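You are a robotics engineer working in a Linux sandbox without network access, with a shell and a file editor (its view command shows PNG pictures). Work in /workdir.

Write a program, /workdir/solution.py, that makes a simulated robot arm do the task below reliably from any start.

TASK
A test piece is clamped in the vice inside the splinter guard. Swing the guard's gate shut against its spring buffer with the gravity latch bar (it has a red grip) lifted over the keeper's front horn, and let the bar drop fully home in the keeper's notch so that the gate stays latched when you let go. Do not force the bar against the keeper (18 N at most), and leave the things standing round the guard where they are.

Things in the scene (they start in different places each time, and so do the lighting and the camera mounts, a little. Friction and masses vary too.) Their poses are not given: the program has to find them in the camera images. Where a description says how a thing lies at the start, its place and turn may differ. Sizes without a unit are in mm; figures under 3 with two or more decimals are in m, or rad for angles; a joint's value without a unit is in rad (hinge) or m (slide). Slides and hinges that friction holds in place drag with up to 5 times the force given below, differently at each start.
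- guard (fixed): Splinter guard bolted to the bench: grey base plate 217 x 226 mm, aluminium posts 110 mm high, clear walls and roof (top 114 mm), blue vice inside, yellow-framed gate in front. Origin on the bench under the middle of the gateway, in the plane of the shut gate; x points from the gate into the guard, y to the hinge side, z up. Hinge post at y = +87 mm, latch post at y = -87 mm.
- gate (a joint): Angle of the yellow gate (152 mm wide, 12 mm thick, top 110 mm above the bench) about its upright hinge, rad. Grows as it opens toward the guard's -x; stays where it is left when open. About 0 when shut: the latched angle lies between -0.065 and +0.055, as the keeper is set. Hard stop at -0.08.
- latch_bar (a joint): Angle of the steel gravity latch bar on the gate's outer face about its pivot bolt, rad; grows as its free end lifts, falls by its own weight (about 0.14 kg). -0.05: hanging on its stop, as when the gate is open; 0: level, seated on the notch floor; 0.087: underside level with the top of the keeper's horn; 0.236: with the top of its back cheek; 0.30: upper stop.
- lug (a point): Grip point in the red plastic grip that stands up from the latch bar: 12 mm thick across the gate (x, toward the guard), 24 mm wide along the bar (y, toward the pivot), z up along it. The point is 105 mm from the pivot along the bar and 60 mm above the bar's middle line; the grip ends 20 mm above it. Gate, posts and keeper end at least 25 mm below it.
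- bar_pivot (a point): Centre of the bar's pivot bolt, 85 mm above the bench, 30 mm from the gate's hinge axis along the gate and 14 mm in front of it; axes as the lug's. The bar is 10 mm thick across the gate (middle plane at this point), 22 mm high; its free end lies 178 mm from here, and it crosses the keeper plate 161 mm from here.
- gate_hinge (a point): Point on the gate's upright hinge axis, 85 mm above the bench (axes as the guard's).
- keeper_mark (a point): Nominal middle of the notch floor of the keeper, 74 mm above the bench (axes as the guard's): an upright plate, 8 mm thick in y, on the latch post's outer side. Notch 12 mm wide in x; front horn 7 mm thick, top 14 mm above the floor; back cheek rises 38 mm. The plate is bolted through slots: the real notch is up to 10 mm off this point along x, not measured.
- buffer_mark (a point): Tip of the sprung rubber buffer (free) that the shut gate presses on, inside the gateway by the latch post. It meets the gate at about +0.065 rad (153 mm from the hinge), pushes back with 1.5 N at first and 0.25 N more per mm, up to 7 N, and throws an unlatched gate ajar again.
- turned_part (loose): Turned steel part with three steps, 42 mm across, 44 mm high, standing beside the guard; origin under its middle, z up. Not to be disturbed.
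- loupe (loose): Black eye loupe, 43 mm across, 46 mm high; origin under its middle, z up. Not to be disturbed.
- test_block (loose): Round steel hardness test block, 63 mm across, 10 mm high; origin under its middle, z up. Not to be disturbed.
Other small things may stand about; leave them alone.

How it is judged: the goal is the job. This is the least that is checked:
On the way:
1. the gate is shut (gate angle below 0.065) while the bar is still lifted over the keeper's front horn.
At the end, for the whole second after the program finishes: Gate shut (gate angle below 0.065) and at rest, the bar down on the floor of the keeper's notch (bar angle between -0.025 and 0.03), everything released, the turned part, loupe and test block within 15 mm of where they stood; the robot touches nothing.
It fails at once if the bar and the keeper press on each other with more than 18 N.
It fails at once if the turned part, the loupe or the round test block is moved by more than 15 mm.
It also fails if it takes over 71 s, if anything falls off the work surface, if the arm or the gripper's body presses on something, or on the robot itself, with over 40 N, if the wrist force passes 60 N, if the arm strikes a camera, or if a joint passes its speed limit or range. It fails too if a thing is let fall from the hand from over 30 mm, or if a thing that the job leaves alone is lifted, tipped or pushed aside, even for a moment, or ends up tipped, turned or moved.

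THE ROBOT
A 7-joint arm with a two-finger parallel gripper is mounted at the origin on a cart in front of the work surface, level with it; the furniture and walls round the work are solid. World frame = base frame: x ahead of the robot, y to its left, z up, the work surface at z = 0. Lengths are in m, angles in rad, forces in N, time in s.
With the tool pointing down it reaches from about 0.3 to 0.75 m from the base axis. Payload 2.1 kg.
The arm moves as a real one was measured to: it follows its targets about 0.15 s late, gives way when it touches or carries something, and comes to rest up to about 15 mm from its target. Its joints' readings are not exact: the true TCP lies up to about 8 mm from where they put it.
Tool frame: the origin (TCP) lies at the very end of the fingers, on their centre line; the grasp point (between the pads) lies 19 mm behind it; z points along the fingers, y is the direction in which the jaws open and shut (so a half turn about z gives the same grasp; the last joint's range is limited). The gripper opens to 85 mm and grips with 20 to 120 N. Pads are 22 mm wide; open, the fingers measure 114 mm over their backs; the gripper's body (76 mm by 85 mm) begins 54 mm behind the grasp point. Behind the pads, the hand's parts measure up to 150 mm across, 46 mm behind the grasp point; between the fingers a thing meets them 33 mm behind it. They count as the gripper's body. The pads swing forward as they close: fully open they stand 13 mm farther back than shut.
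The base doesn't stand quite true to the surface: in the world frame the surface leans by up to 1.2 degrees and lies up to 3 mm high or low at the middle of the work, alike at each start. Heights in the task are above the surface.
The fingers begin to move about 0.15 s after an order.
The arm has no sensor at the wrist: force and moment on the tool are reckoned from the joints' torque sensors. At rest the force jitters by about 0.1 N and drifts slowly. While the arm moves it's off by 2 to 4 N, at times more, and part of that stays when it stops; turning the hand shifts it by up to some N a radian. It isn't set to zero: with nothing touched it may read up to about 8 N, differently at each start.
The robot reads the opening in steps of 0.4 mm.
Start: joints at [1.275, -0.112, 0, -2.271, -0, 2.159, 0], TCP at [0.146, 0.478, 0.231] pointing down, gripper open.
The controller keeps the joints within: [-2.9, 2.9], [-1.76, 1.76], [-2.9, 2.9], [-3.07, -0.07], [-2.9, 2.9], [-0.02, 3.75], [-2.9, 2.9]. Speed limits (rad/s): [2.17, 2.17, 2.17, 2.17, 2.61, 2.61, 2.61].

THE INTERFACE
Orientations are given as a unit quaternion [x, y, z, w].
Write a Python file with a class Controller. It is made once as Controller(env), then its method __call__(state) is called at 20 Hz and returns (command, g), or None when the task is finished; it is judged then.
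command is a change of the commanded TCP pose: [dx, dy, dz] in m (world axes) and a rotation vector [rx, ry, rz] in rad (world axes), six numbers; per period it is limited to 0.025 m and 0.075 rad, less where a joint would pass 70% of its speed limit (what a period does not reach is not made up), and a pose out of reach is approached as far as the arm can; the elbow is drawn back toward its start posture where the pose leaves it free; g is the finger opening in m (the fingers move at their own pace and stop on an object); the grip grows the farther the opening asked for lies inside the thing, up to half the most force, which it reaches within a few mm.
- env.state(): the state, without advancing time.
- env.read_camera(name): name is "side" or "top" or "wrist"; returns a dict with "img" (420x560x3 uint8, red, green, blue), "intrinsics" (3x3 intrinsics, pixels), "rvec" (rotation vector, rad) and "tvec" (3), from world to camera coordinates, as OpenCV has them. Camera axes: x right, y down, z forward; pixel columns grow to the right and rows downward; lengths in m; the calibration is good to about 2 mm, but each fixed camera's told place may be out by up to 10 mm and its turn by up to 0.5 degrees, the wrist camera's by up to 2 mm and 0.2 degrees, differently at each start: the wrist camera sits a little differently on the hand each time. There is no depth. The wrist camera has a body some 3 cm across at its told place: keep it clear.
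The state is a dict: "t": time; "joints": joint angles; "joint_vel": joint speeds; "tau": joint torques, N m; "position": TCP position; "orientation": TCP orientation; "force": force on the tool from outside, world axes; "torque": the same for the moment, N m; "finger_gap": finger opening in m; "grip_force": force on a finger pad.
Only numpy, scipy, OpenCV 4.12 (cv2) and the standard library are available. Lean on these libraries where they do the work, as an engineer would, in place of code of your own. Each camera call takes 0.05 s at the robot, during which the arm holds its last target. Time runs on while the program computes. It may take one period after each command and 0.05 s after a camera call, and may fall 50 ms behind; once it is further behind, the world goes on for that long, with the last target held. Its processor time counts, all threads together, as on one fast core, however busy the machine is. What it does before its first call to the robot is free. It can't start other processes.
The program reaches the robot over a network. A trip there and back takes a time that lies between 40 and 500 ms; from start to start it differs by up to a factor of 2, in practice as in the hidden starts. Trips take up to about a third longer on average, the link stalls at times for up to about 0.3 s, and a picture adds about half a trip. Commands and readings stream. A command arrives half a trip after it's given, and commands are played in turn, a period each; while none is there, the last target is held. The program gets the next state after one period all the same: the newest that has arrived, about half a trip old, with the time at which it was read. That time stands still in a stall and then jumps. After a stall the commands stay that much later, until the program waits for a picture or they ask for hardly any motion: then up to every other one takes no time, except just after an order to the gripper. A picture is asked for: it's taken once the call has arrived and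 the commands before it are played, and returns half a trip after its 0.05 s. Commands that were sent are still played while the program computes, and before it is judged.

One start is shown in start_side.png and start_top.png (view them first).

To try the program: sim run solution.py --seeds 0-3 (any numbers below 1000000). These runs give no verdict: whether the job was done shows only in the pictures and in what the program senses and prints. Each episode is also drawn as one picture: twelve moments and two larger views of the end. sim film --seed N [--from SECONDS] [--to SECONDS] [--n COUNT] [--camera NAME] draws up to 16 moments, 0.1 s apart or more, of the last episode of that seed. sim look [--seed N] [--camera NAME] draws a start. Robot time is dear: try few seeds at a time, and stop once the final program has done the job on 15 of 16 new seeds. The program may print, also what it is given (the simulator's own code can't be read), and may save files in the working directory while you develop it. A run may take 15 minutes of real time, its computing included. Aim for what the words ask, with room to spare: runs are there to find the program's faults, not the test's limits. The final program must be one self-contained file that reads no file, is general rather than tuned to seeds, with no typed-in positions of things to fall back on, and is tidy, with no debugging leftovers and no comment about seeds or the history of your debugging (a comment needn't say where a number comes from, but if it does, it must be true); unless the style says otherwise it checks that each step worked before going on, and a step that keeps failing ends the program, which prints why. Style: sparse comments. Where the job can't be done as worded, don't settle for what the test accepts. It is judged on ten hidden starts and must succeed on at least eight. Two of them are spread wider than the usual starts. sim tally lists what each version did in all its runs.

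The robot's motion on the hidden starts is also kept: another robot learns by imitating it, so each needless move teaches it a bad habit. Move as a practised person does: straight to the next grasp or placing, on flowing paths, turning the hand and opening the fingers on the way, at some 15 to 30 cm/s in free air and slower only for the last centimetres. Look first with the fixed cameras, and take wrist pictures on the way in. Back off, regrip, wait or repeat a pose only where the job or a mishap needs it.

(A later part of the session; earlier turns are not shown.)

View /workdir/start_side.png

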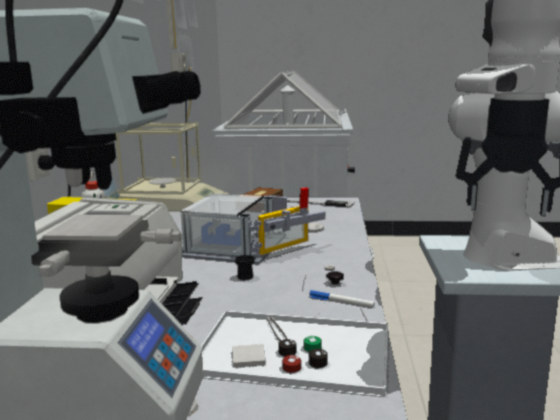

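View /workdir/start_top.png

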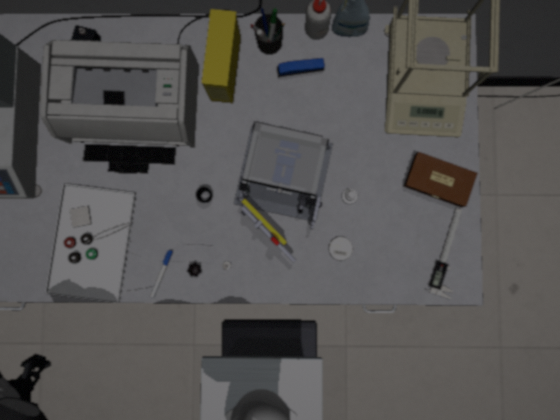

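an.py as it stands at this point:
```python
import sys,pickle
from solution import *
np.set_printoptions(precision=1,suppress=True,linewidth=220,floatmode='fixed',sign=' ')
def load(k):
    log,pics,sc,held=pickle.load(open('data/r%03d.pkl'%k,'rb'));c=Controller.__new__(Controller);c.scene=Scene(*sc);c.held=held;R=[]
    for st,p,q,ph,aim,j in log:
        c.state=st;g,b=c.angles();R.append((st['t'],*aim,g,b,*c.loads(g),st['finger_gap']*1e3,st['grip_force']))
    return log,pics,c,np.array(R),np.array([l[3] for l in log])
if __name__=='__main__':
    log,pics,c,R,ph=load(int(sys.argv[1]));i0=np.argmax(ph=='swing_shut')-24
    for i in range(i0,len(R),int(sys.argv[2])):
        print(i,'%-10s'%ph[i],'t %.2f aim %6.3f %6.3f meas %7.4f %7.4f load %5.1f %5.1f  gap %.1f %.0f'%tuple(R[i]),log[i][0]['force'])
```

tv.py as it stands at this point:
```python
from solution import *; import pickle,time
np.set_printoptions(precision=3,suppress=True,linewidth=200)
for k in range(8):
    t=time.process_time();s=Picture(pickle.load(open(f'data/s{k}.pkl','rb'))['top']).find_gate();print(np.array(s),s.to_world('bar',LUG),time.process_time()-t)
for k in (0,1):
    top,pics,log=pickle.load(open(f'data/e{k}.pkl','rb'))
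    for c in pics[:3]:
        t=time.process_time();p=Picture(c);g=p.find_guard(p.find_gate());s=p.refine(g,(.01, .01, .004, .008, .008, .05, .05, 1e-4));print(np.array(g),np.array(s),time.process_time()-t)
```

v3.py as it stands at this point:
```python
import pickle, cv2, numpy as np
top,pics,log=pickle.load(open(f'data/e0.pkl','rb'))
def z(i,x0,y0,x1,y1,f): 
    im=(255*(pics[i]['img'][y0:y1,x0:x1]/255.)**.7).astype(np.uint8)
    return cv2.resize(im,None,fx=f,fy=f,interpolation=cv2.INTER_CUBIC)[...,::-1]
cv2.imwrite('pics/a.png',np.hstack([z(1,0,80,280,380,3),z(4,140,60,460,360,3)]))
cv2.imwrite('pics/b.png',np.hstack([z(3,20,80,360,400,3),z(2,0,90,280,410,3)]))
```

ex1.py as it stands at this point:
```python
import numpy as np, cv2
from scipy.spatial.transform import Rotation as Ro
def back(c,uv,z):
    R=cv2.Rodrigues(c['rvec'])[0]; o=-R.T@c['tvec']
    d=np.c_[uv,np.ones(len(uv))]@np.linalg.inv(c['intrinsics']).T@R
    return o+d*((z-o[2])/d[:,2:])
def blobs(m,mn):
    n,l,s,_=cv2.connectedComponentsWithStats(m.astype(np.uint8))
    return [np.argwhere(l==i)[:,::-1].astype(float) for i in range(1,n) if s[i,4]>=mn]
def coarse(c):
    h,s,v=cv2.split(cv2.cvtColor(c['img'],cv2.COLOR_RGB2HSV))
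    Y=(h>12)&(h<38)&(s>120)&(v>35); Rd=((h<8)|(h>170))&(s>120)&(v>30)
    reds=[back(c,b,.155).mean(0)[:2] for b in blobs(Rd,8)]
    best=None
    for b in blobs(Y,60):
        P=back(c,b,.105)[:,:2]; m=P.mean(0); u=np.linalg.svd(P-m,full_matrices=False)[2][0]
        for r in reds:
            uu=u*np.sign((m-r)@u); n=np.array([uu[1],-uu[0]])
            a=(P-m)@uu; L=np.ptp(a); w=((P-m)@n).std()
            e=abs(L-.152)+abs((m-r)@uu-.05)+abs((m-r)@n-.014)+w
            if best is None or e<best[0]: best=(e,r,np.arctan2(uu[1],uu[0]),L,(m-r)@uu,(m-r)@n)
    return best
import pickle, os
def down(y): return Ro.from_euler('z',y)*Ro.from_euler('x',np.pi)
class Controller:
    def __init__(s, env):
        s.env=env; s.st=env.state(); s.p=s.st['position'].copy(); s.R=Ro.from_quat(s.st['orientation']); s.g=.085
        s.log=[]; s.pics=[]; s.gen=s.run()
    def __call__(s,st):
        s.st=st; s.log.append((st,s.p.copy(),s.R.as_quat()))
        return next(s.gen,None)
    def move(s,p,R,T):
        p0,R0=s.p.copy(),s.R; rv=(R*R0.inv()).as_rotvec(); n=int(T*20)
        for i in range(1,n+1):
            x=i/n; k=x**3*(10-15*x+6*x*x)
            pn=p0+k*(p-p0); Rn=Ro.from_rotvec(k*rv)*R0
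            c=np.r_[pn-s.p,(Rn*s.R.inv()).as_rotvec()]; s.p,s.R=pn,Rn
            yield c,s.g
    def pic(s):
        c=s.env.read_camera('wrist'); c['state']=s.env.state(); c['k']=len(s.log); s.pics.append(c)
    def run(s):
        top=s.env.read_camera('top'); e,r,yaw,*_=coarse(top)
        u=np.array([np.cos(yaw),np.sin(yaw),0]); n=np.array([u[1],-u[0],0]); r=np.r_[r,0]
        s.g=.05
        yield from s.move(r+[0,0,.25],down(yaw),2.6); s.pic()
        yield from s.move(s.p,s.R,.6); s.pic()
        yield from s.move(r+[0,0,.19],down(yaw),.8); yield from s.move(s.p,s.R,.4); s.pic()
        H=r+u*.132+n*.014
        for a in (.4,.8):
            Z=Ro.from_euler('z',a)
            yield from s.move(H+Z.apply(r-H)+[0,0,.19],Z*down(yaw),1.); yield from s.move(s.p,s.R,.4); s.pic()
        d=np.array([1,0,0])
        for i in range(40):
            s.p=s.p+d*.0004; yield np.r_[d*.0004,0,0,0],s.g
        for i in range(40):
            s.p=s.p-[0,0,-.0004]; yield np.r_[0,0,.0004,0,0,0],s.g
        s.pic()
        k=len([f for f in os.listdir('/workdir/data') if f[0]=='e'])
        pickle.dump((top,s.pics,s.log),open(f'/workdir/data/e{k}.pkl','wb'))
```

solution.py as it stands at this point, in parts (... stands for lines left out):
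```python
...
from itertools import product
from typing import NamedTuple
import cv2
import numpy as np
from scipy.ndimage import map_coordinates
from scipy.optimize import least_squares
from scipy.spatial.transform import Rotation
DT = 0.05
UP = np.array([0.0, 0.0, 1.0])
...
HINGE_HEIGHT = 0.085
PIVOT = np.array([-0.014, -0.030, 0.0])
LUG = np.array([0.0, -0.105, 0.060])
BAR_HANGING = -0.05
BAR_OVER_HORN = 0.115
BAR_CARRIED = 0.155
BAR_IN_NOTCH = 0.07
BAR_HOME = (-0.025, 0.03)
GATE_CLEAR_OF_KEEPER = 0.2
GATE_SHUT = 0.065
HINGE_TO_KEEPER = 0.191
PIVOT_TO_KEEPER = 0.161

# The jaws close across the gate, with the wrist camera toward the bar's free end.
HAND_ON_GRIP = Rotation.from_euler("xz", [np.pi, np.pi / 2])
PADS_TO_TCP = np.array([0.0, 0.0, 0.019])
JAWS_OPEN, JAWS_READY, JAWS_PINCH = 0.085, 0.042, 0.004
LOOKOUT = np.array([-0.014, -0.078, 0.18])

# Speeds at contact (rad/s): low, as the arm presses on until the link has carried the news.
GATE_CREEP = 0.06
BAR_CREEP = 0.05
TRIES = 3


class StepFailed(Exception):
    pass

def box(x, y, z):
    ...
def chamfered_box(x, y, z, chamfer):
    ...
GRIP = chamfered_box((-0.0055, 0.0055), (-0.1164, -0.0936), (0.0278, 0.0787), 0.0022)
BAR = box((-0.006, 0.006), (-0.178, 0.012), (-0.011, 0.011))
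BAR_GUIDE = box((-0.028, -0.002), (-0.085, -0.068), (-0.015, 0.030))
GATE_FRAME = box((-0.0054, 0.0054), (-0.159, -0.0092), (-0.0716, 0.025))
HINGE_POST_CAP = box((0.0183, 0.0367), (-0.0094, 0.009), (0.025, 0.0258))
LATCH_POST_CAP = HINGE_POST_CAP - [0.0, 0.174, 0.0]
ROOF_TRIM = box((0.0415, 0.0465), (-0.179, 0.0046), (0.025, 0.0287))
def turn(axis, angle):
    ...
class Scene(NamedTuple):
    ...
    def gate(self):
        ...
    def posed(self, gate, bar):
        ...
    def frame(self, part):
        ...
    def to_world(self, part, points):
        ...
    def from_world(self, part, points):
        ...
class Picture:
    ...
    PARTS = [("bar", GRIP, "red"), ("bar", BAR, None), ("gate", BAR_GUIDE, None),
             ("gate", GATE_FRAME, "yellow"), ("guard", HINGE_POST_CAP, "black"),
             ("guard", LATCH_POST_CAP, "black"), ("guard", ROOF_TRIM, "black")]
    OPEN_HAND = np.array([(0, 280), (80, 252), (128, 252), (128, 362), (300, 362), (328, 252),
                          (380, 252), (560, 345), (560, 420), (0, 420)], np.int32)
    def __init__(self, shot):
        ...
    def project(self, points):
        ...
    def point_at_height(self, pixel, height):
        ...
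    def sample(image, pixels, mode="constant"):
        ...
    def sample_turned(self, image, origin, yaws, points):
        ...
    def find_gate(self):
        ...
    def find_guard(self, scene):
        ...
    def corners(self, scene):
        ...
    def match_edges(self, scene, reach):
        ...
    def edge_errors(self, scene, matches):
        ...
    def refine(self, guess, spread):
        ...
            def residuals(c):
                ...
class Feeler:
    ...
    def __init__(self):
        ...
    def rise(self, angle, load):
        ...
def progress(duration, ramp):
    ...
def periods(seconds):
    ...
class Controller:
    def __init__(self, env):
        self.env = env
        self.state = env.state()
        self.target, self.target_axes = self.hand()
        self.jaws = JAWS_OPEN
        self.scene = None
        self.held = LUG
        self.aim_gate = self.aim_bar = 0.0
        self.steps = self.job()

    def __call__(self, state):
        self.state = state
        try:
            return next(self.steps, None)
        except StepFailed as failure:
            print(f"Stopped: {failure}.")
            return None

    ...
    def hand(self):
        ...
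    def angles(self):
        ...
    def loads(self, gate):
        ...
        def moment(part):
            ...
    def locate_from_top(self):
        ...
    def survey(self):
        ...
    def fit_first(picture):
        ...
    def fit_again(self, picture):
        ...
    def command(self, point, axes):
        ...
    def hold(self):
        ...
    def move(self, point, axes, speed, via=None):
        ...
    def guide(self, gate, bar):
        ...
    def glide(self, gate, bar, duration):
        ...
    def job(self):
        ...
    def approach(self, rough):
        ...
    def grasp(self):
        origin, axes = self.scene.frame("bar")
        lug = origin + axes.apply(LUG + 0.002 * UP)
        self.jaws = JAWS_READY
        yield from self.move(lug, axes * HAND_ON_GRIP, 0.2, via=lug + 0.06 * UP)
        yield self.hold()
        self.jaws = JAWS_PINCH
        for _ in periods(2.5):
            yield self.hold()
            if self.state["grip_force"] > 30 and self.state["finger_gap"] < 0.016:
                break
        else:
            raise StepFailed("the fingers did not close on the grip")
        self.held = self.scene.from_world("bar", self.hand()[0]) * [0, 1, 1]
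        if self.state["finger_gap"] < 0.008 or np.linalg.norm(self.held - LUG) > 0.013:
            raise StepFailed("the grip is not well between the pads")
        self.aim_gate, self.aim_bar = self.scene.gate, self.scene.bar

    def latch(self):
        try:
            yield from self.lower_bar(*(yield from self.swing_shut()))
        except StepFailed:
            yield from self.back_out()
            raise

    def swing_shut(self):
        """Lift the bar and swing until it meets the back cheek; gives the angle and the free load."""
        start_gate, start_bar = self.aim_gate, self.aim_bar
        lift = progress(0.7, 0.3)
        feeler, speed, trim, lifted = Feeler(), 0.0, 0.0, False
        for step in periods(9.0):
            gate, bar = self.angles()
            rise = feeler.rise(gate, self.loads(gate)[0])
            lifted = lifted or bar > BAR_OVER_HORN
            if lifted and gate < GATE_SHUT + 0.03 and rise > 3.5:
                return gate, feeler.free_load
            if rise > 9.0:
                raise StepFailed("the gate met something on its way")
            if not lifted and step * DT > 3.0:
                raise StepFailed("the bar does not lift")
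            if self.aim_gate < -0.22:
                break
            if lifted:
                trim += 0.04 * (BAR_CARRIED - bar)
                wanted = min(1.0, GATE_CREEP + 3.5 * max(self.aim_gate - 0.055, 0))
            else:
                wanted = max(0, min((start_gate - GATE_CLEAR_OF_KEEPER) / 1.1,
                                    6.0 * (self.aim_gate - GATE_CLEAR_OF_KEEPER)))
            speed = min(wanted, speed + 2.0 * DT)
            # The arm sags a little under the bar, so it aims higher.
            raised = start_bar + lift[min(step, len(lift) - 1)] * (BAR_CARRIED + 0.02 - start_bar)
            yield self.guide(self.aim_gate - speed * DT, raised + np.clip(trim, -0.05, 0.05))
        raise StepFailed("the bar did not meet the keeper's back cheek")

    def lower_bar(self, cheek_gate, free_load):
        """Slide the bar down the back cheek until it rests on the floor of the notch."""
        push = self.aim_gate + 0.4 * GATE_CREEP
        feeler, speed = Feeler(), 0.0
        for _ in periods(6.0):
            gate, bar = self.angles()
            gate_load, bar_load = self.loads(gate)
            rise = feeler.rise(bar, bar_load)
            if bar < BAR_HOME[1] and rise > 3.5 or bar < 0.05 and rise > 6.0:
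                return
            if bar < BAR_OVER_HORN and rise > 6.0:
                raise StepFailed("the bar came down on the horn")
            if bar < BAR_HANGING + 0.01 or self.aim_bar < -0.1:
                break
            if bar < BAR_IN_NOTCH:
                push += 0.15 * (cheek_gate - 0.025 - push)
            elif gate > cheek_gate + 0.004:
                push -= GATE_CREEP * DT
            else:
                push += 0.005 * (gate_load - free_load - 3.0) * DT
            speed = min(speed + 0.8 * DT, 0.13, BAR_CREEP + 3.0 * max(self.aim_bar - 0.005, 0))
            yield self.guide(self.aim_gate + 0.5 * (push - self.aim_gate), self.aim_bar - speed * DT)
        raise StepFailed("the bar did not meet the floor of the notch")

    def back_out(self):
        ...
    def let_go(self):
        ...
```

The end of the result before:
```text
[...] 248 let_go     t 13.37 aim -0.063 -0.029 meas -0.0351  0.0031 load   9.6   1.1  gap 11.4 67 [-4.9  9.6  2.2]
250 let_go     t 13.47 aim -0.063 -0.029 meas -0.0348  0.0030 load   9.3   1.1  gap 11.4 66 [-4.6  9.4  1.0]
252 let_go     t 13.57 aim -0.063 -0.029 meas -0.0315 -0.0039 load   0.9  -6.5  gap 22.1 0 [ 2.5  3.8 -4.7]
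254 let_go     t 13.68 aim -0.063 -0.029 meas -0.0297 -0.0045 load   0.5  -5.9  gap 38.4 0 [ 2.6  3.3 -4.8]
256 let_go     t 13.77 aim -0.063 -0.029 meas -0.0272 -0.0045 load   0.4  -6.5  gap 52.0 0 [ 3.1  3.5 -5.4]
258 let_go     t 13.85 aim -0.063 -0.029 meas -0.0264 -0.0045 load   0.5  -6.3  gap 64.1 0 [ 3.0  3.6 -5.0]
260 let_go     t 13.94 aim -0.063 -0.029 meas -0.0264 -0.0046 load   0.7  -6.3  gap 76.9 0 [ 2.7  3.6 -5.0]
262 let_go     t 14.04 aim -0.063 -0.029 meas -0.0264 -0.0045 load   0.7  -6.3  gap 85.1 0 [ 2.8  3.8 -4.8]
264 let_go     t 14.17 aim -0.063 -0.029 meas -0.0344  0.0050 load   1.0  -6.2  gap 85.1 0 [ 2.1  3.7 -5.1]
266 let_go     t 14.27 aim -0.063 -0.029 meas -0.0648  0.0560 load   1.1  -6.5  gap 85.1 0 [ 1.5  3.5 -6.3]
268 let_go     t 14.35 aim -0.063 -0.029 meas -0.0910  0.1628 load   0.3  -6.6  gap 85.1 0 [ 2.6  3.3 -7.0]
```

```bash
cd /workdir; python - <<'E'
s=open('vision.txt').read()+open('motion.txt').read()
def rep(a,b):
    global s
    assert s.count(a)==1,a
    s=s.replace(a,b)
rep("GATE_CREEP = 0.06\nBAR_CREEP = 0.05","GATE_CREEP = 0.055\nBAR_CREEP = 0.04")
rep('''        self.aim_gate = self.aim_bar = 0.0
''','''        self.aim_gate = self.aim_bar = 0.0
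        self.stale_periods = 0
''')
rep('''        self.state = state
''','''        self.stale_periods = self.stale_periods + 1 if state["t"] == self.state["t"] else 0
        self.state = state
''')
rep('''        yield from self.move(lug, axes * HAND_ON_GRIP, 0.2, via=lug + 0.06 * UP)
        yield self.hold()
        self.jaws = JAWS_PINCH
''','''        for command in self.move(lug, axes * HAND_ON_GRIP, 0.2, via=lug + 0.06 * UP):
            yield command
            if np.linalg.norm(self.target - lug) < 0.002:
                self.jaws = JAWS_PINCH
''')
rep('''            speed = min(wanted, speed + 2.0 * DT)
''','''            speed = min(wanted, speed + 2.0 * DT)
            if self.stale_periods > 1 and speed <= GATE_CREEP:
                speed = 0.0
''')
rep("push = self.aim_gate + 0.4 * GATE_CREEP","push = self.aim_gate + 0.05")
rep('''                push += 0.005 * (gate_load - free_load - 3.0) * DT
''','''                push += 0.005 * (gate_load - free_load - 3.0) * DT
                push = min(push, cheek_gate - 0.035)
''')
rep('''BAR_CREEP + 3.0 * max(self.aim_bar - 0.005, 0))
''','''BAR_CREEP + 3.0 * max(self.aim_bar - 0.005, 0))
            if self.stale_periods > 1:
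                speed = 0.0
''')
open('solution.py','w').write(s)
E
rm vision.txt motion.txt
cat > summ.py <<'E'
from an import *
W=[];ims=[]
for k in range(int(sys.argv[1]),int(sys.argv[2])+1):
    log,pics,c,R,ph=load(k);sw=np.where(ph=='swing_shut')[0];lo=np.where(ph=='lower_bar')[0]
    ims.append(np.hstack([p['img'][:400,:420] for n,_,p in (pics[1],pics[-1])]))
    if not len(lo): print(k,'no lower');continue
    g=R[:,3];b=R[:,4];gc=g[lo[0]];pre=[i for i in sw if g[i]>gc+.005][-4:];free=R[pre,5].mean()
    rel=next(i for i in range(lo[-1],len(R)) if R[i,7]>14);after=R[rel+1:rel+4,6].mean();fl=[i for i in range(lo[0],rel) if b[i]<b[rel-1]+.004]
    near=[i for i in sw if g[i]<.17];over=[i for i in range(lo[0],rel) if b[i]>.08]
    f=Feeler();rs=np.array([f.rise(g[i],R[i,5]) for i in sw]);mv=g[sw]>gc+.003
    f=Feeler();rb=np.array([f.rise(b[i],R[i,6]) for i in lo]);mb=(b[lo]>b[rel-1]+.005)&(b[lo]<.115)
    print('%d T%.1f H(%.2f %.2f) yaw %.2f g0 %.2f z %.4f held'%(k,R[-1,0],*c.scene[:2],c.scene.guard_yaw,c.scene.gate,c.scene.z),(c.held-LUG)[1:]*1e3,
      'carry %.3f-%.3f cheek %.3f lead %.3f back %.4f floor %.3f | N cheek %.1f (min %.1f) floor %.1f | falserise %.1f all %.1f bar %.1f | sw %.1f lo %.1f'%(b[near].min(),b[near].max(),gc,gc-R[sw[-1],1],g[over].max()-gc,b[rel-1],R[lo[0]:rel,5].max()-free,R[over,5].min()-free,R[fl,6].max()-after+.7,rs[mv&(g[sw]<.095)].max(),rs[mv].max(),rb[mb].max(),len(sw)/20,len(lo)/20))
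while len(ims)%2: ims.append(ims[0]*0)
cv2.imwrite('pics/a.png',np.vstack([np.hstack(ims[i:i+2]) for i in range(0,len(ims),2)])[...,::-1])
E
cat solution.py logw.txt > dev.py; sim run dev.py --seeds 4-7 | grep -v drawn; python summ.py 1 5
```

View /workdir/pics/a.png

```text
seed 4: ran (15.71 s, 0.05 s of it while the program computed)
  peaks (forces smoothed over 0.04 s; joint_speed as a share of its limit): {'wrist_N': 9.23, 'joint_speed': 0.28}
  printed:
    Gate at -0.008 rad, bar at 0.003 rad.
    /workdir/data/r002.pkl t 13.75
seed 5: ran (13.63 s)
  peaks (forces smoothed over 0.04 s; joint_speed as a share of its limit): {'wrist_N': 7.26, 'joint_speed': 0.26}
  printed:
    Gate at 0.047 rad, bar at 0.000 rad.
    /workdir/data/r002.pkl t 11.825
seed 6: ran (15.94 s)
  peaks (forces smoothed over 0.04 s; joint_speed as a share of its limit): {'wrist_N': 7.1, 'joint_speed': 0.23}
  printed:
    Gate at -0.048 rad, bar at 0.001 rad.
    /workdir/data/r002.pkl t 14.1083
seed 7: ran (14.21 s)
  peaks (forces smoothed over 0.04 s; joint_speed as a share of its limit): {'wrist_N': 10.82, 'joint_speed': 0.33}
  printed:
    Gate at 0.023 rad, bar at 0.002 rad.
    /workdir/data/r002.pkl t 12.2667
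4 run
1 T14.4 H(0.67 0.01) yaw -0.39 g0 0.66 z 0.0865 held [-2.8  1.2] carry 0.153-0.161 cheek -0.034 lead 0.120 back 0.0000 floor 0.003 | N cheek 9.6 (min 3.8) floor 7.9 | falserise 1.7 all 1.7 bar 1.3 | sw 5.2 lo 2.1
2 T14.1 H(0.59 0.06) yaw -0.02 g0 0.66 z 0.0872 held [-2.3  0.8] carry 0.152-0.156 cheek -0.063 lead 0.110 back 0.0022 floor -0.002 | N cheek 7.5 (min -1.6) floor 3.8 | falserise 1.4 all 2.8 bar 1.6 | sw 5.8 lo 2.0
Traceback (most recent call last):
  File "/workdir/summ.py", line 4, in <module>
    log,pics,c,R,ph=load(k);sw=np.where(ph=='swing_shut')[0];lo=np.where(ph=='lower_bar')[0]
                    ~~~~^^^
  File "/workdir/an.py", line 5, in load
    log,pics,sc,held=pickle.load(open('data/r%03d.pkl'%k,'rb'));c=Controller.__new__(Controller);c.scene=Scene(*sc);c.held=held;R=[]
                                 ~~~~^^^^^^^^^^^^^^^^^^^^^^^^^
FileNotFoundError: [Errno 2] No such file or directory: 'data/r003.pkl'
```

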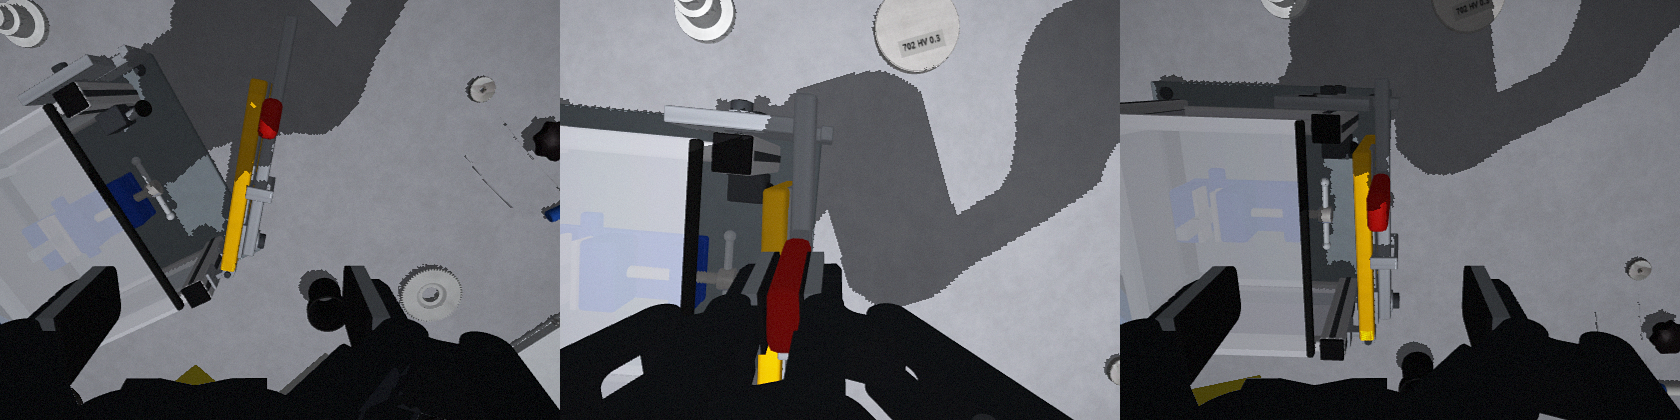

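```bash
cd /workdir; python an.py 2 2 | sed -n '/lower_bar/,$p' | head -32
python - <<'E'
s=open('logw.txt').read()
s=s.replace("""        s.fn='/workdir/data/r%03d.pkl'%len([f for f in os.listdir('/workdir/data') if f[0]=='r'])
""","")
s=s.replace("""            print(s.fn,'t',st['t']); pickle.dump((s.log,s.pics,s.sc and tuple(s.sc),s.held),open(s.fn,'wb'))
""","""            print('LOG',base64.b64encode(zlib.compress(b'')).decode()[:0],end='')
            fn='/workdir/data/u%08x.pkl'%zlib.crc32(s.pics[0][2]['img'].tobytes()+repr(st).encode())
            print(fn); pickle.dump((s.log,s.pics,s.sc and tuple(s.sc),s.held),open(fn,'wb'))
""").replace("            print('LOG',base64.b64encode(zlib.compress(b'')).decode()[:0],end='')\n","").replace("import pickle, os","import pickle, zlib")
open('logw.txt','w').write(s)
E
cat > go.sh <<'E'
cat ${2:-solution.py} logw.txt > dev.py; sim run dev.py --seeds $1 > out.txt; grep -v 'drawn\|printed\|pkl' out.txt | sed 's/(forces smo.*limit)//'
a=$(ls data/r*.pkl | wc -l); n=$a
for f in $(grep -o '/workdir/data/u.*pkl' out.txt); do mv $f data/$(printf r%03d.pkl $n); n=$((n+1)); done
python summ.py $a $((n-1))
E
```

View /workdir/pics/film_13_6.png

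```text
200 lower_bar  t 10.78 aim -0.135  0.178 meas -0.0628  0.1530 load  12.3  -1.3  gap 11.4 71 [-9.4  2.4 -2.3]
202 lower_bar  t 10.88 aim -0.124  0.165 meas -0.0630  0.1528 load  13.2  -0.4  gap 11.4 72 [-10.0   2.2  -1.7]
204 lower_bar  t 10.98 aim -0.120  0.152 meas -0.0633  0.1527 load  14.6  -0.8  gap 11.4 74 [-10.9   2.2  -1.8]
206 lower_bar  t 11.08 aim -0.118  0.139 meas -0.0633  0.1524 load  14.6  -1.7  gap 11.4 75 [-10.7   2.7  -1.9]
208 lower_bar  t 11.18 aim -0.116  0.126 meas -0.0627  0.1505 load  13.3  -4.0  gap 11.4 74 [-9.5  4.1 -2.0]
210 lower_bar  t 11.28 aim -0.115  0.113 meas -0.0617  0.1473 load  10.3  -6.3  gap 11.4 72 [-6.8  5.4 -2.6]
212 lower_bar  t 11.38 aim -0.115  0.100 meas -0.0616  0.1403 load   9.3  -6.3  gap 11.4 68 [-7.0  5.2 -2.1]
214 lower_bar  t 11.48 aim -0.116  0.087 meas -0.0613  0.1295 load   7.3  -6.2  gap 11.4 66 [-6.2  5.5 -1.9]
216 lower_bar  t 11.57 aim -0.118  0.074 meas -0.0612  0.1180 load   6.5  -7.5  gap 11.4 66 [-5.6  5.6 -2.4]
218 lower_bar  t 11.68 aim -0.119  0.061 meas -0.0607  0.1039 load   6.6  -5.1  gap 11.4 66 [-5.1  4.5 -1.7]
220 lower_bar  t 11.78 aim -0.122  0.048 meas -0.0606  0.0910 load   5.9  -4.6  gap 11.4 66 [-5.0  5.0 -1.2]
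222 lower_bar  t 11.88 aim -0.124  0.035 meas -0.0607  0.0793 load   7.4  -5.9  gap 11.4 66 [-6.1  5.1 -2.0]
224 lower_bar  t 11.98 aim -0.122  0.023 meas -0.0608  0.0654 load   7.5  -5.4  gap 11.4 66 [-6.5  5.4 -1.8]
226 lower_bar  t 12.08 aim -0.115  0.014 meas -0.0609  0.0524 load   8.7  -4.3  gap 11.4 66 [-7.4  5.2 -1.1]
228 lower_bar  t 12.18 aim -0.108  0.008 meas -0.0613  0.0392 load   9.3  -4.7  gap 11.4 67 [-7.7  4.4 -1.9]
230 lower_bar  t 12.22 aim -0.102  0.004 meas -0.0615  0.0337 load  10.2  -4.0  gap 11.4 67 [-8.4  4.4 -1.3]
232 lower_bar  t 12.38 aim -0.098  0.002 meas -0.0613  0.0137 load  10.3  -2.1  gap 11.4 67 [-8.1  3.7 -0.2]
234 lower_bar  t 12.48 aim -0.095 -0.002 meas -0.0609  0.0040 load   8.7  -2.8  gap 11.4 66 [-7.0  4.5 -0.4]
236 lower_bar  t 12.58 aim -0.093 -0.006 meas -0.0611 -0.0010 load   8.0  -0.1  gap 11.4 66 [-6.7  3.9  1.7]
238 lower_bar  t 12.67 aim -0.092 -0.010 meas -0.0609 -0.0012 load   8.3  -0.1  gap 11.4 65 [-7.1  4.3  0.9]
240 let_go     t 12.78 aim -0.092 -0.010 meas -0.0608 -0.0014 load   7.9   1.8  gap 11.4 65 [-7.1  4.2  1.6]
242 let_go     t 12.87 aim -0.092 -0.010 meas -0.0608 -0.0015 load   7.6   2.1  gap 11.4 65 [-7.3  5.0  2.0]
244 let_go     t 12.98 aim -0.092 -0.010 meas -0.0606 -0.0018 load   7.2   2.5  gap 11.4 65 [-7.1  5.4  2.7]
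246 let_go     t 13.08 aim -0.092 -0.010 meas -0.0605 -0.0021 load   7.4   3.0  gap 11.4 65 [-7.2  5.5  3.1]
248 let_go     t 13.18 aim -0.092 -0.010 meas -0.0603 -0.0025 load   3.7  -2.2  gap 12.8 2 [-5.6  4.3  1.9]
250 let_go     t 13.28 aim -0.092 -0.010 meas -0.0589 -0.0058 load   1.8   0.4  gap 27.1 0 [-2.8  2.5  1.7]
252 let_go     t 13.38 aim -0.092 -0.010 meas -0.0593 -0.0058 load   1.9  -0.4  gap 42.0 0 [-3.0  2.8  1.2]
254 let_go     t 13.48 aim -0.092 -0.010 meas -0.0596 -0.0057 load   1.9  -0.9  gap 57.0 0 [-3.1  2.9  0.9]
256 let_go     t 13.58 aim -0.092 -0.010 meas -0.0596 -0.0057 load   2.0  -0.5  gap 71.2 0 [-3.1  2.6  1.0]
258 let_go     t 13.68 aim -0.092 -0.010 meas -0.0596 -0.0058 load   2.0  -0.5  gap 84.0 0 [-3.0  2.4  1.1]
260 let_go     t 13.78 aim -0.092 -0.010 meas -0.0614 -0.0037 load   2.5  -0.7  gap 85.1 0 [-3.6  2.5  0.6]
262 let_go     t 13.88 aim -0.092 -0.010 meas -0.0864  0.0320 load   2.3  -1.7  gap 85.1 0 [-3.2  2.4 -0.6]
```

```text
The path /workdir/pics/film_13_6.png does not exist. Please provide a valid path.
```

```bash
cd /workdir; python - <<'E'
s=open('solution.py').read()
def rep(a,b):
    global s
    assert s.count(a)==1,a
    s=s.replace(a,b)
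rep('''        push = self.aim_gate + 0.05
''','''        # The aim must stay far enough past the cheek to hold the gate against the buffer.
        lightest = cheek_gate - 0.04 - 0.2 * max(GATE_SHUT - cheek_gate, 0)
        push = min(self.aim_gate + 0.045, lightest)
''')
rep('''                push += 0.005 * (gate_load - free_load - 3.0) * DT
                push = min(push, cheek_gate - 0.035)
''','''                push = min(push + 0.005 * (gate_load - free_load - 3.0) * DT, lightest)
''')
open('solution.py','w').write(s)
E
bash go.sh 10-13; ls pics
```

View /workdir/pics/a.png

```text
seed 10: ran (16.18 s, 0.06 s of it while the program computed)
  peaks : {'wrist_N': 11.7, 'joint_speed': 0.31}
    Gate at 0.002 rad, bar at 0.004 rad.
seed 11: ran (15.27 s)
  peaks : {'wrist_N': 9.29, 'joint_speed': 0.27}
    Gate at 0.038 rad, bar at 0.005 rad.
seed 12: ran (14.88 s)
  peaks : {'wrist_N': 6.51, 'joint_speed': 0.28}
    Gate at 0.019 rad, bar at 0.004 rad.
seed 13: ran (14.39 s, 0.06 s of it while the program computed)
  peaks : {'wrist_N': 7.93, 'joint_speed': 0.26}
    Gate at 0.046 rad, bar at 0.001 rad.
4 run
3 T14.0 H(0.61 0.00) yaw -0.38 g0 0.90 z 0.0853 held [-3.4  1.2] carry 0.152-0.158 cheek 0.008 lead 0.119 back 0.0000 floor -0.000 | N cheek 8.4 (min 3.8) floor 6.9 | falserise 1.2 all 1.6 bar 1.0 | sw 5.0 lo 2.2
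4 T13.3 H(0.58 -0.02) yaw -0.33 g0 0.72 z 0.0845 held [-2.5  0.6] carry 0.154-0.158 cheek 0.034 lead 0.120 back 0.0000 floor -0.005 | N cheek 9.0 (min 3.4) floor 6.0 | falserise 1.1 all 1.1 bar 0.6 | sw 4.4 lo 2.3
5 T13.0 H(0.66 -0.04) yaw -0.05 g0 0.54 z 0.0864 held [-1.9 -0.3] carry 0.153-0.158 cheek 0.007 lead 0.107 back 0.0017 floor -0.002 | N cheek 6.9 (min -1.0) floor 3.7 | falserise 1.4 all 1.4 bar 1.4 | sw 4.5 lo 1.9
6 T12.5 H(0.55 0.00) yaw -0.30 g0 0.70 z 0.0869 held [-2.5  1.7] carry 0.154-0.160 cheek 0.030 lead 0.103 back 0.0000 floor 0.001 | N cheek 7.0 (min 2.4) floor 6.7 | falserise 1.9 all 2.1 bar 0.6 | sw 4.1 lo 2.1
a.png
b.png
e0.png
e1.png
film_10_0.png
film_10_1.png
film_11_0.png
film_12_0.png
film_16_4.png
film_16_5.png
film_16_6.png
film_16_7.png
film_20_10.png
film_20_11.png
film_20_12.png
film_20_13.png
look_1.png
part_0_1.png
s.png
t.png
w.png
```

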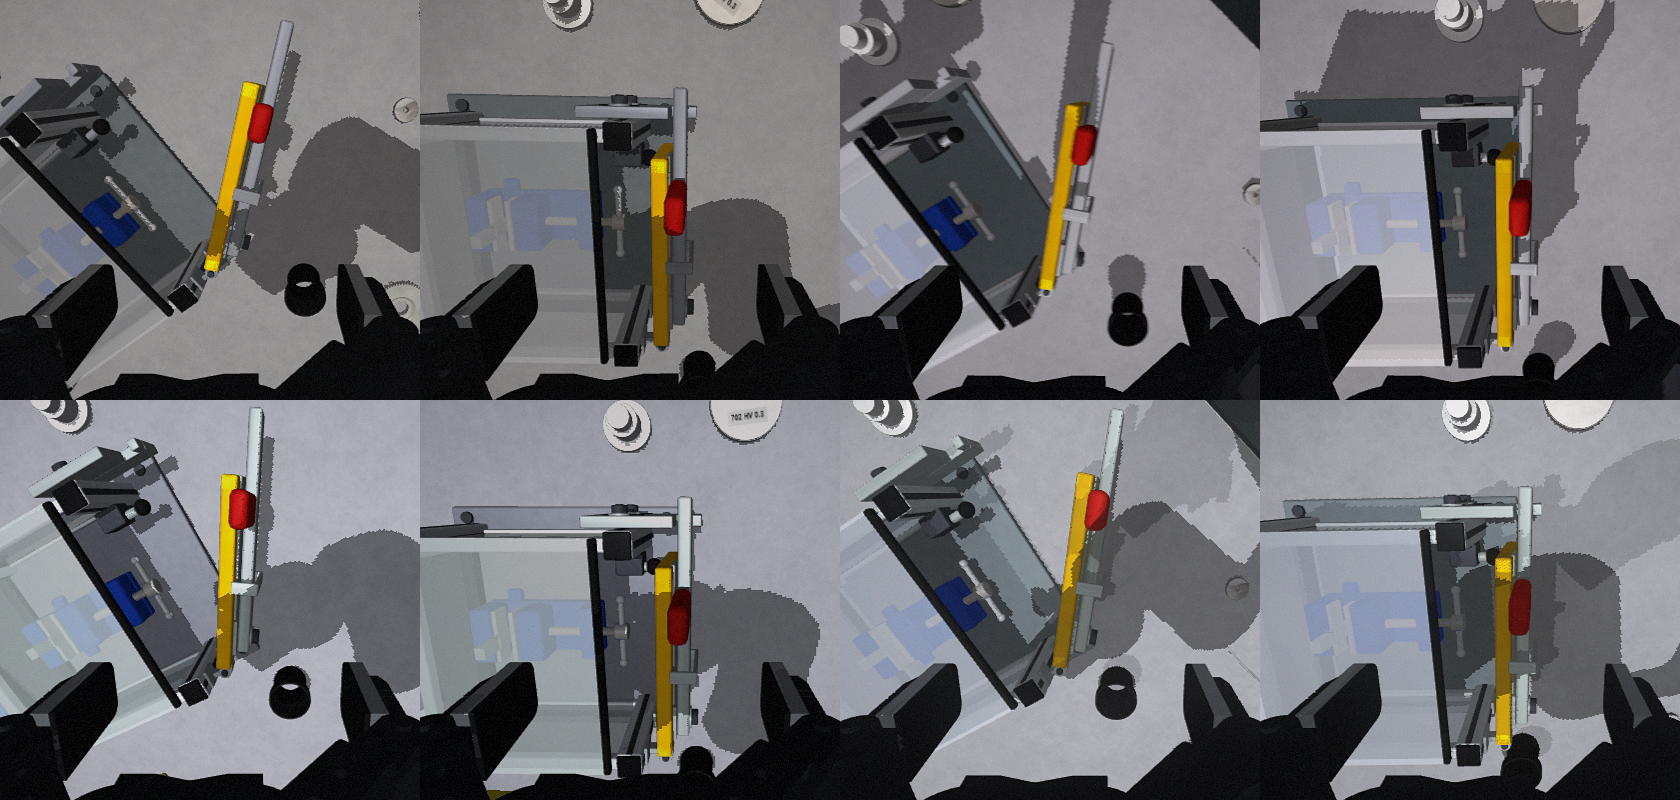

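```bash
cd /workdir; sed -i 's/LOOKOUT = np.array(\[-0.014, /LOOKOUT = np.array([0.002, /; s/max(self.aim_gate - 0.055, 0)/max(self.aim_gate - 0.03, 0)/' solution.py
cat > tv.py <<'E'
from solution import *; import pickle,glob
np.set_printoptions(precision=3,suppress=True,linewidth=200)
rng=np.random.default_rng(0)
def var(c,m):
    c=dict(c);im=c['img'].astype(float)
    if m=='dark': im=im*.5+rng.normal(0,2.5,im.shape)
    if m=='bright': im=im*1.5+8
    if m=='blur': im=cv2.GaussianBlur(im,(0,0),1.2)
    if m=='warm': im=im*[1.15,1,.8]
    if m=='cold': im=im*[.85,1,1.2]
    if m=='cut': im[:,:90]=110
    c['img']=np.clip(im,0,255).astype(np.uint8);return c
for f in sorted(glob.glob('data/r*.pkl')):
    log,pics,sc,held=pickle.load(open(f,'rb'));sc=Scene(*sc);o=[]
    c=Controller.__new__(Controller);c.scene=sc
    for m in('dark','bright','blur','warm','cold','cut'):
        t=Picture(var(pics[0][2],m)).find_gate();s=c.fit_first(Picture(var(pics[1][2],m)));e=c.fit_again(Picture(var(pics[-1][2],m)))
        o.append('%s %s %s %s'%(m,t and '%.0f'%(1e3*np.linalg.norm(t.to_world('bar',LUG)-sc.to_world('bar',LUG))),s and '%.1f/%.3f'%(1e3*np.linalg.norm(s.to_world('bar',LUG)-sc.to_world('bar',LUG)),s.gate-sc.gate),e and '%.3f'%e.bar))
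    print(' | '.join(o))
E
python tv.py
cp solution.py fault.py; cat >> fault.py <<'E'

_B=Controller
class Controller(_B):
    once=False
    def swing_shut(s):
        g=super().swing_shut()
        if s.once: return (yield from g)
        s.once=True
        for c in g:
            yield c
            a=s.angles()[0]
            if a<-.015: return a,s.loads(a)[0]
E
bash go.sh 6 fault.py; python an.py 7 3 | sed -n '/lower_bar/,$p' | head -75
```

```text
dark 3 0.2/-0.004 0.006 | bright 3 0.1/0.001 0.004 | blur 3 0.2/0.003 -0.003 | warm 3 0.3/0.002 -0.005 | cold 3 0.6/-0.000 0.004 | cut 3 0.3/-0.002 -0.003
dark 3 0.1/-0.003 0.008 | bright 3 0.1/0.001 0.006 | blur 3 0.2/0.003 0.002 | warm 3 0.3/0.002 -0.002 | cold 3 0.6/-0.000 0.002 | cut 3 0.3/-0.002 0.001
dark 6 0.2/-0.001 -0.000 | bright 7 0.6/0.004 0.002 | blur 7 0.5/-0.001 0.003 | warm 7 0.3/0.004 0.001 | cold 7 1.3/0.002 0.002 | cut 7 0.2/0.002 0.001
dark 9 0.4/0.001 0.003 | bright 9 0.1/0.001 0.004 | blur 10 0.1/0.003 0.003 | warm 10 0.6/0.003 0.003 | cold 9 0.7/0.001 0.006 | cut 9 0.0/0.002 0.004
dark 18 0.1/-0.005 0.005 | bright 18 0.3/0.001 0.006 | blur 18 0.2/-0.001 0.007 | warm 18 0.3/0.004 0.004 | cold 18 0.8/-0.001 0.006 | cut 18 0.4/-0.003 0.005
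dark 12 0.3/-0.001 0.002 | bright 11 0.0/-0.000 0.006 | blur 11 1.0/-0.004 0.006 | warm 11 0.5/0.002 0.003 | cold 11 0.4/-0.001 0.003 | cut 11 0.2/-0.000 0.004
dark 8 0.0/-0.002 0.000 | bright 8 0.3/0.001 0.003 | blur 8 0.5/0.002 0.001 | warm 8 0.2/0.001 0.001 | cold 8 1.0/-0.001 0.003 | cut 8 0.3/-0.001 0.001
seed 6: ran (27.57 s)
  peaks : {'wrist_N': 9.89, 'joint_speed': 0.31}
    Mishap: the bar came down on the horn.
    Gate at 0.286 rad, bar at -0.045 rad.
    Gate at -0.048 rad, bar at 0.005 rad.
1 run
7 T25.7 H(0.59 0.06) yaw -0.02 g0 0.67 z 0.0872 held [-1.6  0.1] carry 0.148-0.164 cheek -0.018 lead 0.152 back 0.3221 floor 0.001 | N cheek 10.1 (min -8.2) floor 7.0 | falserise 2.8 all 2.8 bar 4.5 | sw 9.7 lo 3.2
167 lower_bar  t 9.12 aim -0.090  0.179 meas -0.0183  0.1622 load   6.1  -1.5  gap 11.4 67 [-6.2  2.8 -3.2]
170 lower_bar  t 9.28 aim -0.078  0.163 meas -0.0251  0.1622 load   6.8  -2.2  gap 11.4 67 [-6.0  2.1 -3.6]
173 lower_bar  t 9.43 aim -0.077  0.143 meas -0.0314  0.1619 load   7.2  -2.1  gap 11.4 67 [-6.1  1.2 -3.8]
176 lower_bar  t 9.56 aim -0.079  0.124 meas -0.0310  0.1600 load   6.3  -4.9  gap 11.4 67 [-5.2  2.9 -3.8]
179 lower_bar  t 9.72 aim -0.081  0.104 meas -0.0308  0.1533 load   5.5  -6.8  gap 11.4 66 [-5.2  4.6 -3.2]
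182 lower_bar  t 9.88 aim -0.083  0.085 meas -0.0309  0.1351 load   5.8  -7.4  gap 11.4 66 [-5.7  5.2 -2.7]
185 lower_bar  t 10.03 aim -0.086  0.065 meas -0.0308  0.1145 load   4.7  -9.9  gap 11.4 67 [-5.2  7.2 -3.5]
188 lower_bar  t 10.18 aim -0.089  0.046 meas -0.0320  0.1016 load   6.9  -3.0  gap 11.4 67 [-6.9  9.1  1.2]
191 back_out   t 10.32 aim -0.060  0.070 meas -0.0320  0.1008 load   8.4   0.5  gap 11.4 67 [-7.8  9.7  2.4]
194 back_out   t 10.47 aim -0.031  0.094 meas -0.0325  0.1000 load   9.0   1.0  gap 11.4 68 [-8.6 11.2  5.8]
197 back_out   t 10.62 aim -0.031  0.097 meas -0.0331  0.0997 load   8.9   4.0  gap 11.4 68 [-8.7  9.0  5.7]
200 back_out   t 10.78 aim -0.031  0.115 meas -0.0337  0.1002 load   7.2   4.2  gap 11.4 66 [-10.4   5.7   5.1]
203 back_out   t 10.92 aim -0.031  0.144 meas -0.0338  0.1003 load   6.9   1.5  gap 11.4 66 [-10.9   5.3   5.9]
206 back_out   t 11.07 aim -0.031  0.168 meas -0.0343  0.1010 load   7.3  -0.3  gap 11.4 66 [-11.6   4.0   5.4]
209 back_out   t 11.22 aim -0.031  0.175 meas -0.0346  0.1179 load   6.7   1.4  gap 11.4 66 [-10.8   2.2   6.0]
212 back_out   t 11.37 aim -0.031  0.175 meas -0.0342  0.1461 load   7.8   2.3  gap 11.4 66 [-11.0   1.7   5.6]
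215 back_out   t 11.53 aim -0.015  0.175 meas -0.0341  0.1677 load   6.5   1.8  gap 11.4 66 [-10.2   2.4   5.8]
218 back_out   t 11.68 aim  0.042  0.175 meas -0.0340  0.1717 load   6.7   0.3  gap 11.4 67 [-10.3   2.3   5.7]
221 back_out   t 11.82 aim  0.134  0.175 meas -0.0321  0.1714 load   6.3   0.0  gap 11.4 66 [-10.2   2.7   6.0]
224 back_out   t 11.97 aim  0.227  0.175 meas -0.0116  0.1714 load   6.2  -0.0  gap 11.4 66 [-10.6   2.6   5.8]
227 back_out   t 12.12 aim  0.284  0.175 meas  0.0416  0.1728 load   5.7   1.6  gap 11.4 66 [-9.8  0.8  5.2]
230 back_out   t 12.22 aim  0.300  0.175 meas  0.0897  0.1760 load   3.4   3.6  gap 11.4 66 [-8.2  0.1  5.0]
233 back_out   t 12.43 aim  0.300  0.172 meas  0.1967  0.1798 load   2.3   6.4  gap 11.4 66 [-6.8  0.1  6.2]
236 back_out   t 12.57 aim  0.300  0.138 meas  0.2422  0.1808 load   0.4   6.5  gap 11.4 66 [-5.3  0.4  6.7]
239 back_out   t 12.72 aim  0.300  0.062 meas  0.2599  0.1812 load   0.7   4.2  gap 11.4 66 [-5.7  0.4  5.4]
242 back_out   t 12.86 aim  0.300 -0.013 meas  0.2651  0.1806 load   0.3   2.6  gap 11.4 66 [-5.2  1.0  5.3]
245 back_out   t 13.03 aim  0.300 -0.047 meas  0.2719  0.1738 load   0.4  -2.0  gap 11.4 66 [-4.0  3.8  5.4]
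248 let_go     t 13.18 aim  0.300 -0.050 meas  0.2814  0.1257 load  -0.1  -4.4  gap 11.4 66 [-4.5  5.9  5.8]
251 let_go     t 13.32 aim  0.300 -0.050 meas  0.2814  0.0433 load  -1.0  -8.5  gap 11.4 67 [-3.3  6.2  4.7]
254 let_go     t 13.47 aim  0.300 -0.050 meas  0.2850 -0.0091 load  -0.0  -7.5  gap 11.4 66 [-3.2  6.0  3.4]
257 let_go     t 13.62 aim  0.300 -0.050 meas  0.2855 -0.0150 load   1.1  -3.5  gap 11.7 29 [-3.6  3.0  1.3]
260 let_go     t 13.78 aim  0.300 -0.050 meas  0.2815  0.0270 load   2.0  -1.1  gap 33.1 0 [-2.3  2.7  0.2]
263 let_go     t 13.93 aim  0.300 -0.050 meas  0.2847  0.1002 load   1.5  -3.2  gap 55.5 0 [-0.9  4.3 -0.3]
266 let_go     t 14.07 aim  0.300 -0.050 meas  0.2807  0.1043 load   1.1  -3.2  gap 76.9 0 [-1.6  3.2 -0.6]
269 let_go     t 14.22 aim  0.300 -0.050 meas  0.2739  0.1087 load   1.5  -3.9  gap 85.1 0 [-1.9  3.7 -1.3]
272 let_go     t 14.35 aim  0.300 -0.050 meas  0.2501  0.1702 load   0.0  -5.1  gap 85.1 0 [-1.0  4.9 -2.1]
275 let_go     t 14.53 aim  0.300 -0.050 meas  0.1723  0.5520 load   2.5  -1.5  gap 85.1 0 [-2.2  3.2 -0.1]
278 grasp      t 15.21 aim  0.300 -0.050 meas -0.0604  1.0578 load   0.6   1.5  gap 85.1 0 [-1.2  4.2  1.2]
281 grasp      t 15.35 aim  0.300 -0.050 meas -0.0603  1.0578 load   0.6   1.6  gap 85.1 0 [-1.2  4.3  1.4]
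284 grasp      t 15.51 aim  0.300 -0.050 meas -0.0596  1.0578 load   0.5   1.8  gap 76.2 0 [-0.9  4.3  1.7]
287 grasp      t 15.64 aim  0.300 -0.050 meas -0.0391  1.0578 load   1.7   2.0  gap 57.3 0 [-1.6  5.5  2.3]
290 grasp      t 15.81 aim  0.300 -0.050 meas -0.0167  1.0578 load  -1.2  -2.5  gap 42.0 0 [ 0.2  4.9 -0.3]
293 grasp      t 15.95 aim  0.300 -0.050 meas  0.2393  0.6581 load   2.1  -2.2  gap 42.0 0 [-2.0  3.3 -0.6]
296 grasp      t 16.11 aim  0.300 -0.050 meas  0.2989  0.2197 load   2.4  -0.3  gap 42.0 0 [-2.3  4.4  1.1]
299 grasp      t 16.26 aim  0.300 -0.050 meas  0.3091  0.0056 load   1.5  -0.2  gap 42.0 0 [-1.6  3.3  0.4]
302 grasp      t 16.41 aim  0.300 -0.050 meas  0.3012 -0.0554 load   2.3  -0.3  gap 34.9 0 [-2.1  3.6  0.6]
305 grasp      t 16.56 aim  0.300 -0.050 meas  0.2930 -0.0515 load   2.3  -0.3  gap 12.5 4 [-2.4  4.7  2.6]
308 swing_shut t 16.71 aim  0.274 -0.030 meas  0.2846 -0.0500 load   0.6   1.0  gap 11.4 62 [-3.3  3.2  0.5]
311 swing_shut t 16.85 aim  0.262  0.038 meas  0.2843 -0.0499 load   1.1   0.5  gap 11.4 62 [-3.4  3.3 -0.0]
314 swing_shut t 16.99 aim  0.251  0.120 meas  0.2829 -0.0502 load   1.0   0.4  gap 11.4 62 [-2.8  3.6  0.2]
317 swing_shut t 17.05 aim  0.239  0.171 meas  0.2832 -0.0501 load   0.8   3.3  gap 11.4 62 [-3.3  1.6  0.6]
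320 swing_shut t 17.31 aim  0.227  0.175 meas  0.2516  0.0214 load   2.7   6.9  gap 11.4 64 [-5.4 -0.2  1.7]
323 swing_shut t 17.45 aim  0.216  0.175 meas  0.2485  0.0603 load   1.9   2.1  gap 11.4 64 [-3.9  1.3  1.2]
326 swing_shut t 17.61 aim  0.200  0.176 meas  0.2457  0.1167 load   2.9   0.4  gap 11.4 63 [-2.8  0.7 -3.7]
329 swing_shut t 17.76 aim  0.144  0.178 meas  0.2429  0.1363 load   3.0  -2.9  gap 11.4 63 [-2.0  2.2 -4.0]
332 swing_shut t 17.90 aim  0.087  0.180 meas  0.2384  0.1363 load   2.8  -4.0  gap 11.4 63 [-3.2  2.7 -3.1]
335 swing_shut t 18.06 aim  0.055  0.182 meas  0.2332  0.1381 load   3.6  -5.0  gap 11.4 63 [-3.3  3.1 -3.9]
338 swing_shut t 18.21 aim  0.037  0.183 meas  0.2019  0.1431 load   2.5  -2.8  gap 11.4 63 [-2.7  3.5 -3.0]
341 swing_shut t 18.35 aim  0.027  0.183 meas  0.1509  0.1485 load   4.2   1.3  gap 11.4 63 [-4.0  1.0 -1.0]
344 swing_shut t 18.50 aim  0.019  0.183 meas  0.1086  0.1522 load   3.3   0.5  gap 11.4 63 [-3.7  1.3 -1.5]
347 swing_shut t 18.65 aim  0.011  0.183 meas  0.0836  0.1539 load   3.6  -0.5  gap 11.4 63 [-3.8  1.5 -2.3]
350 swing_shut t 18.79 aim  0.002  0.182 meas  0.0703  0.1548 load   4.2  -0.0  gap 11.4 63 [-4.2  1.1 -2.0]
353 swing_shut t 18.96 aim -0.006  0.182 meas  0.0664  0.1550 load   4.9  -0.3  gap 11.4 63 [-4.1  0.9 -2.7]
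356 swing_shut t 19.11 aim -0.014  0.181 meas  0.0605  0.1551 load   4.3  -0.8  gap 11.4 63 [-3.8  1.2 -2.8]
359 swing_shut t 19.25 aim -0.022  0.180 meas  0.0542  0.1552 load   3.2  -1.2  gap 11.4 63 [-3.3  1.9 -2.9]
362 swing_shut t 19.41 aim -0.031  0.180 meas  0.0472  0.1551 load   3.2  -0.7  gap 11.4 63 [-3.2  2.0 -2.3]
365 swing_shut t 19.56 aim -0.039  0.179 meas  0.0406  0.1551 load   3.7  -1.2  gap 11.4 63 [-3.2  1.7 -2.8]
368 swing_shut t 19.71 aim -0.047  0.179 meas  0.0339  0.1551 load   4.1  -0.8  gap 11.4 62 [-3.3  1.5 -2.6]
371 swing_shut t 19.86 aim -0.055  0.178 meas  0.0273  0.1551 load   4.3  -0.1  gap 11.4 63 [-3.5  1.9 -1.9]
374 swing_shut t 20.00 aim -0.064  0.178 meas  0.0209  0.1550 load   4.3  -0.4  gap 11.4 63 [-3.7  2.6 -1.8]
377 swing_shut t 20.15 aim -0.072  0.177 meas  0.0138  0.1548 load   3.8  -1.2  gap 11.4 63 [-3.7  3.5 -1.8]
380 swing_shut t 20.15 aim -0.075  0.177 meas  0.0138  0.1548 load   3.8  -1.2  gap 11.4 63 [-3.7  3.5 -1.8]
383 swing_shut t 20.46 aim -0.083  0.176 meas -0.0006  0.1545 load   5.8  -1.1  gap 11.4 63 [-4.8  3.2 -1.6]
386 swing_shut t 20.61 aim -0.091  0.176 meas -0.0067  0.1544 load   7.0  -0.5  gap 11.4 63 [-5.3  2.2 -1.4]
389 swing_shut t 20.75 aim -0.099  0.175 meas -0.0114  0.1540 load   6.8  -1.5  gap 11.4 63 [-5.3  2.7 -1.6]
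```

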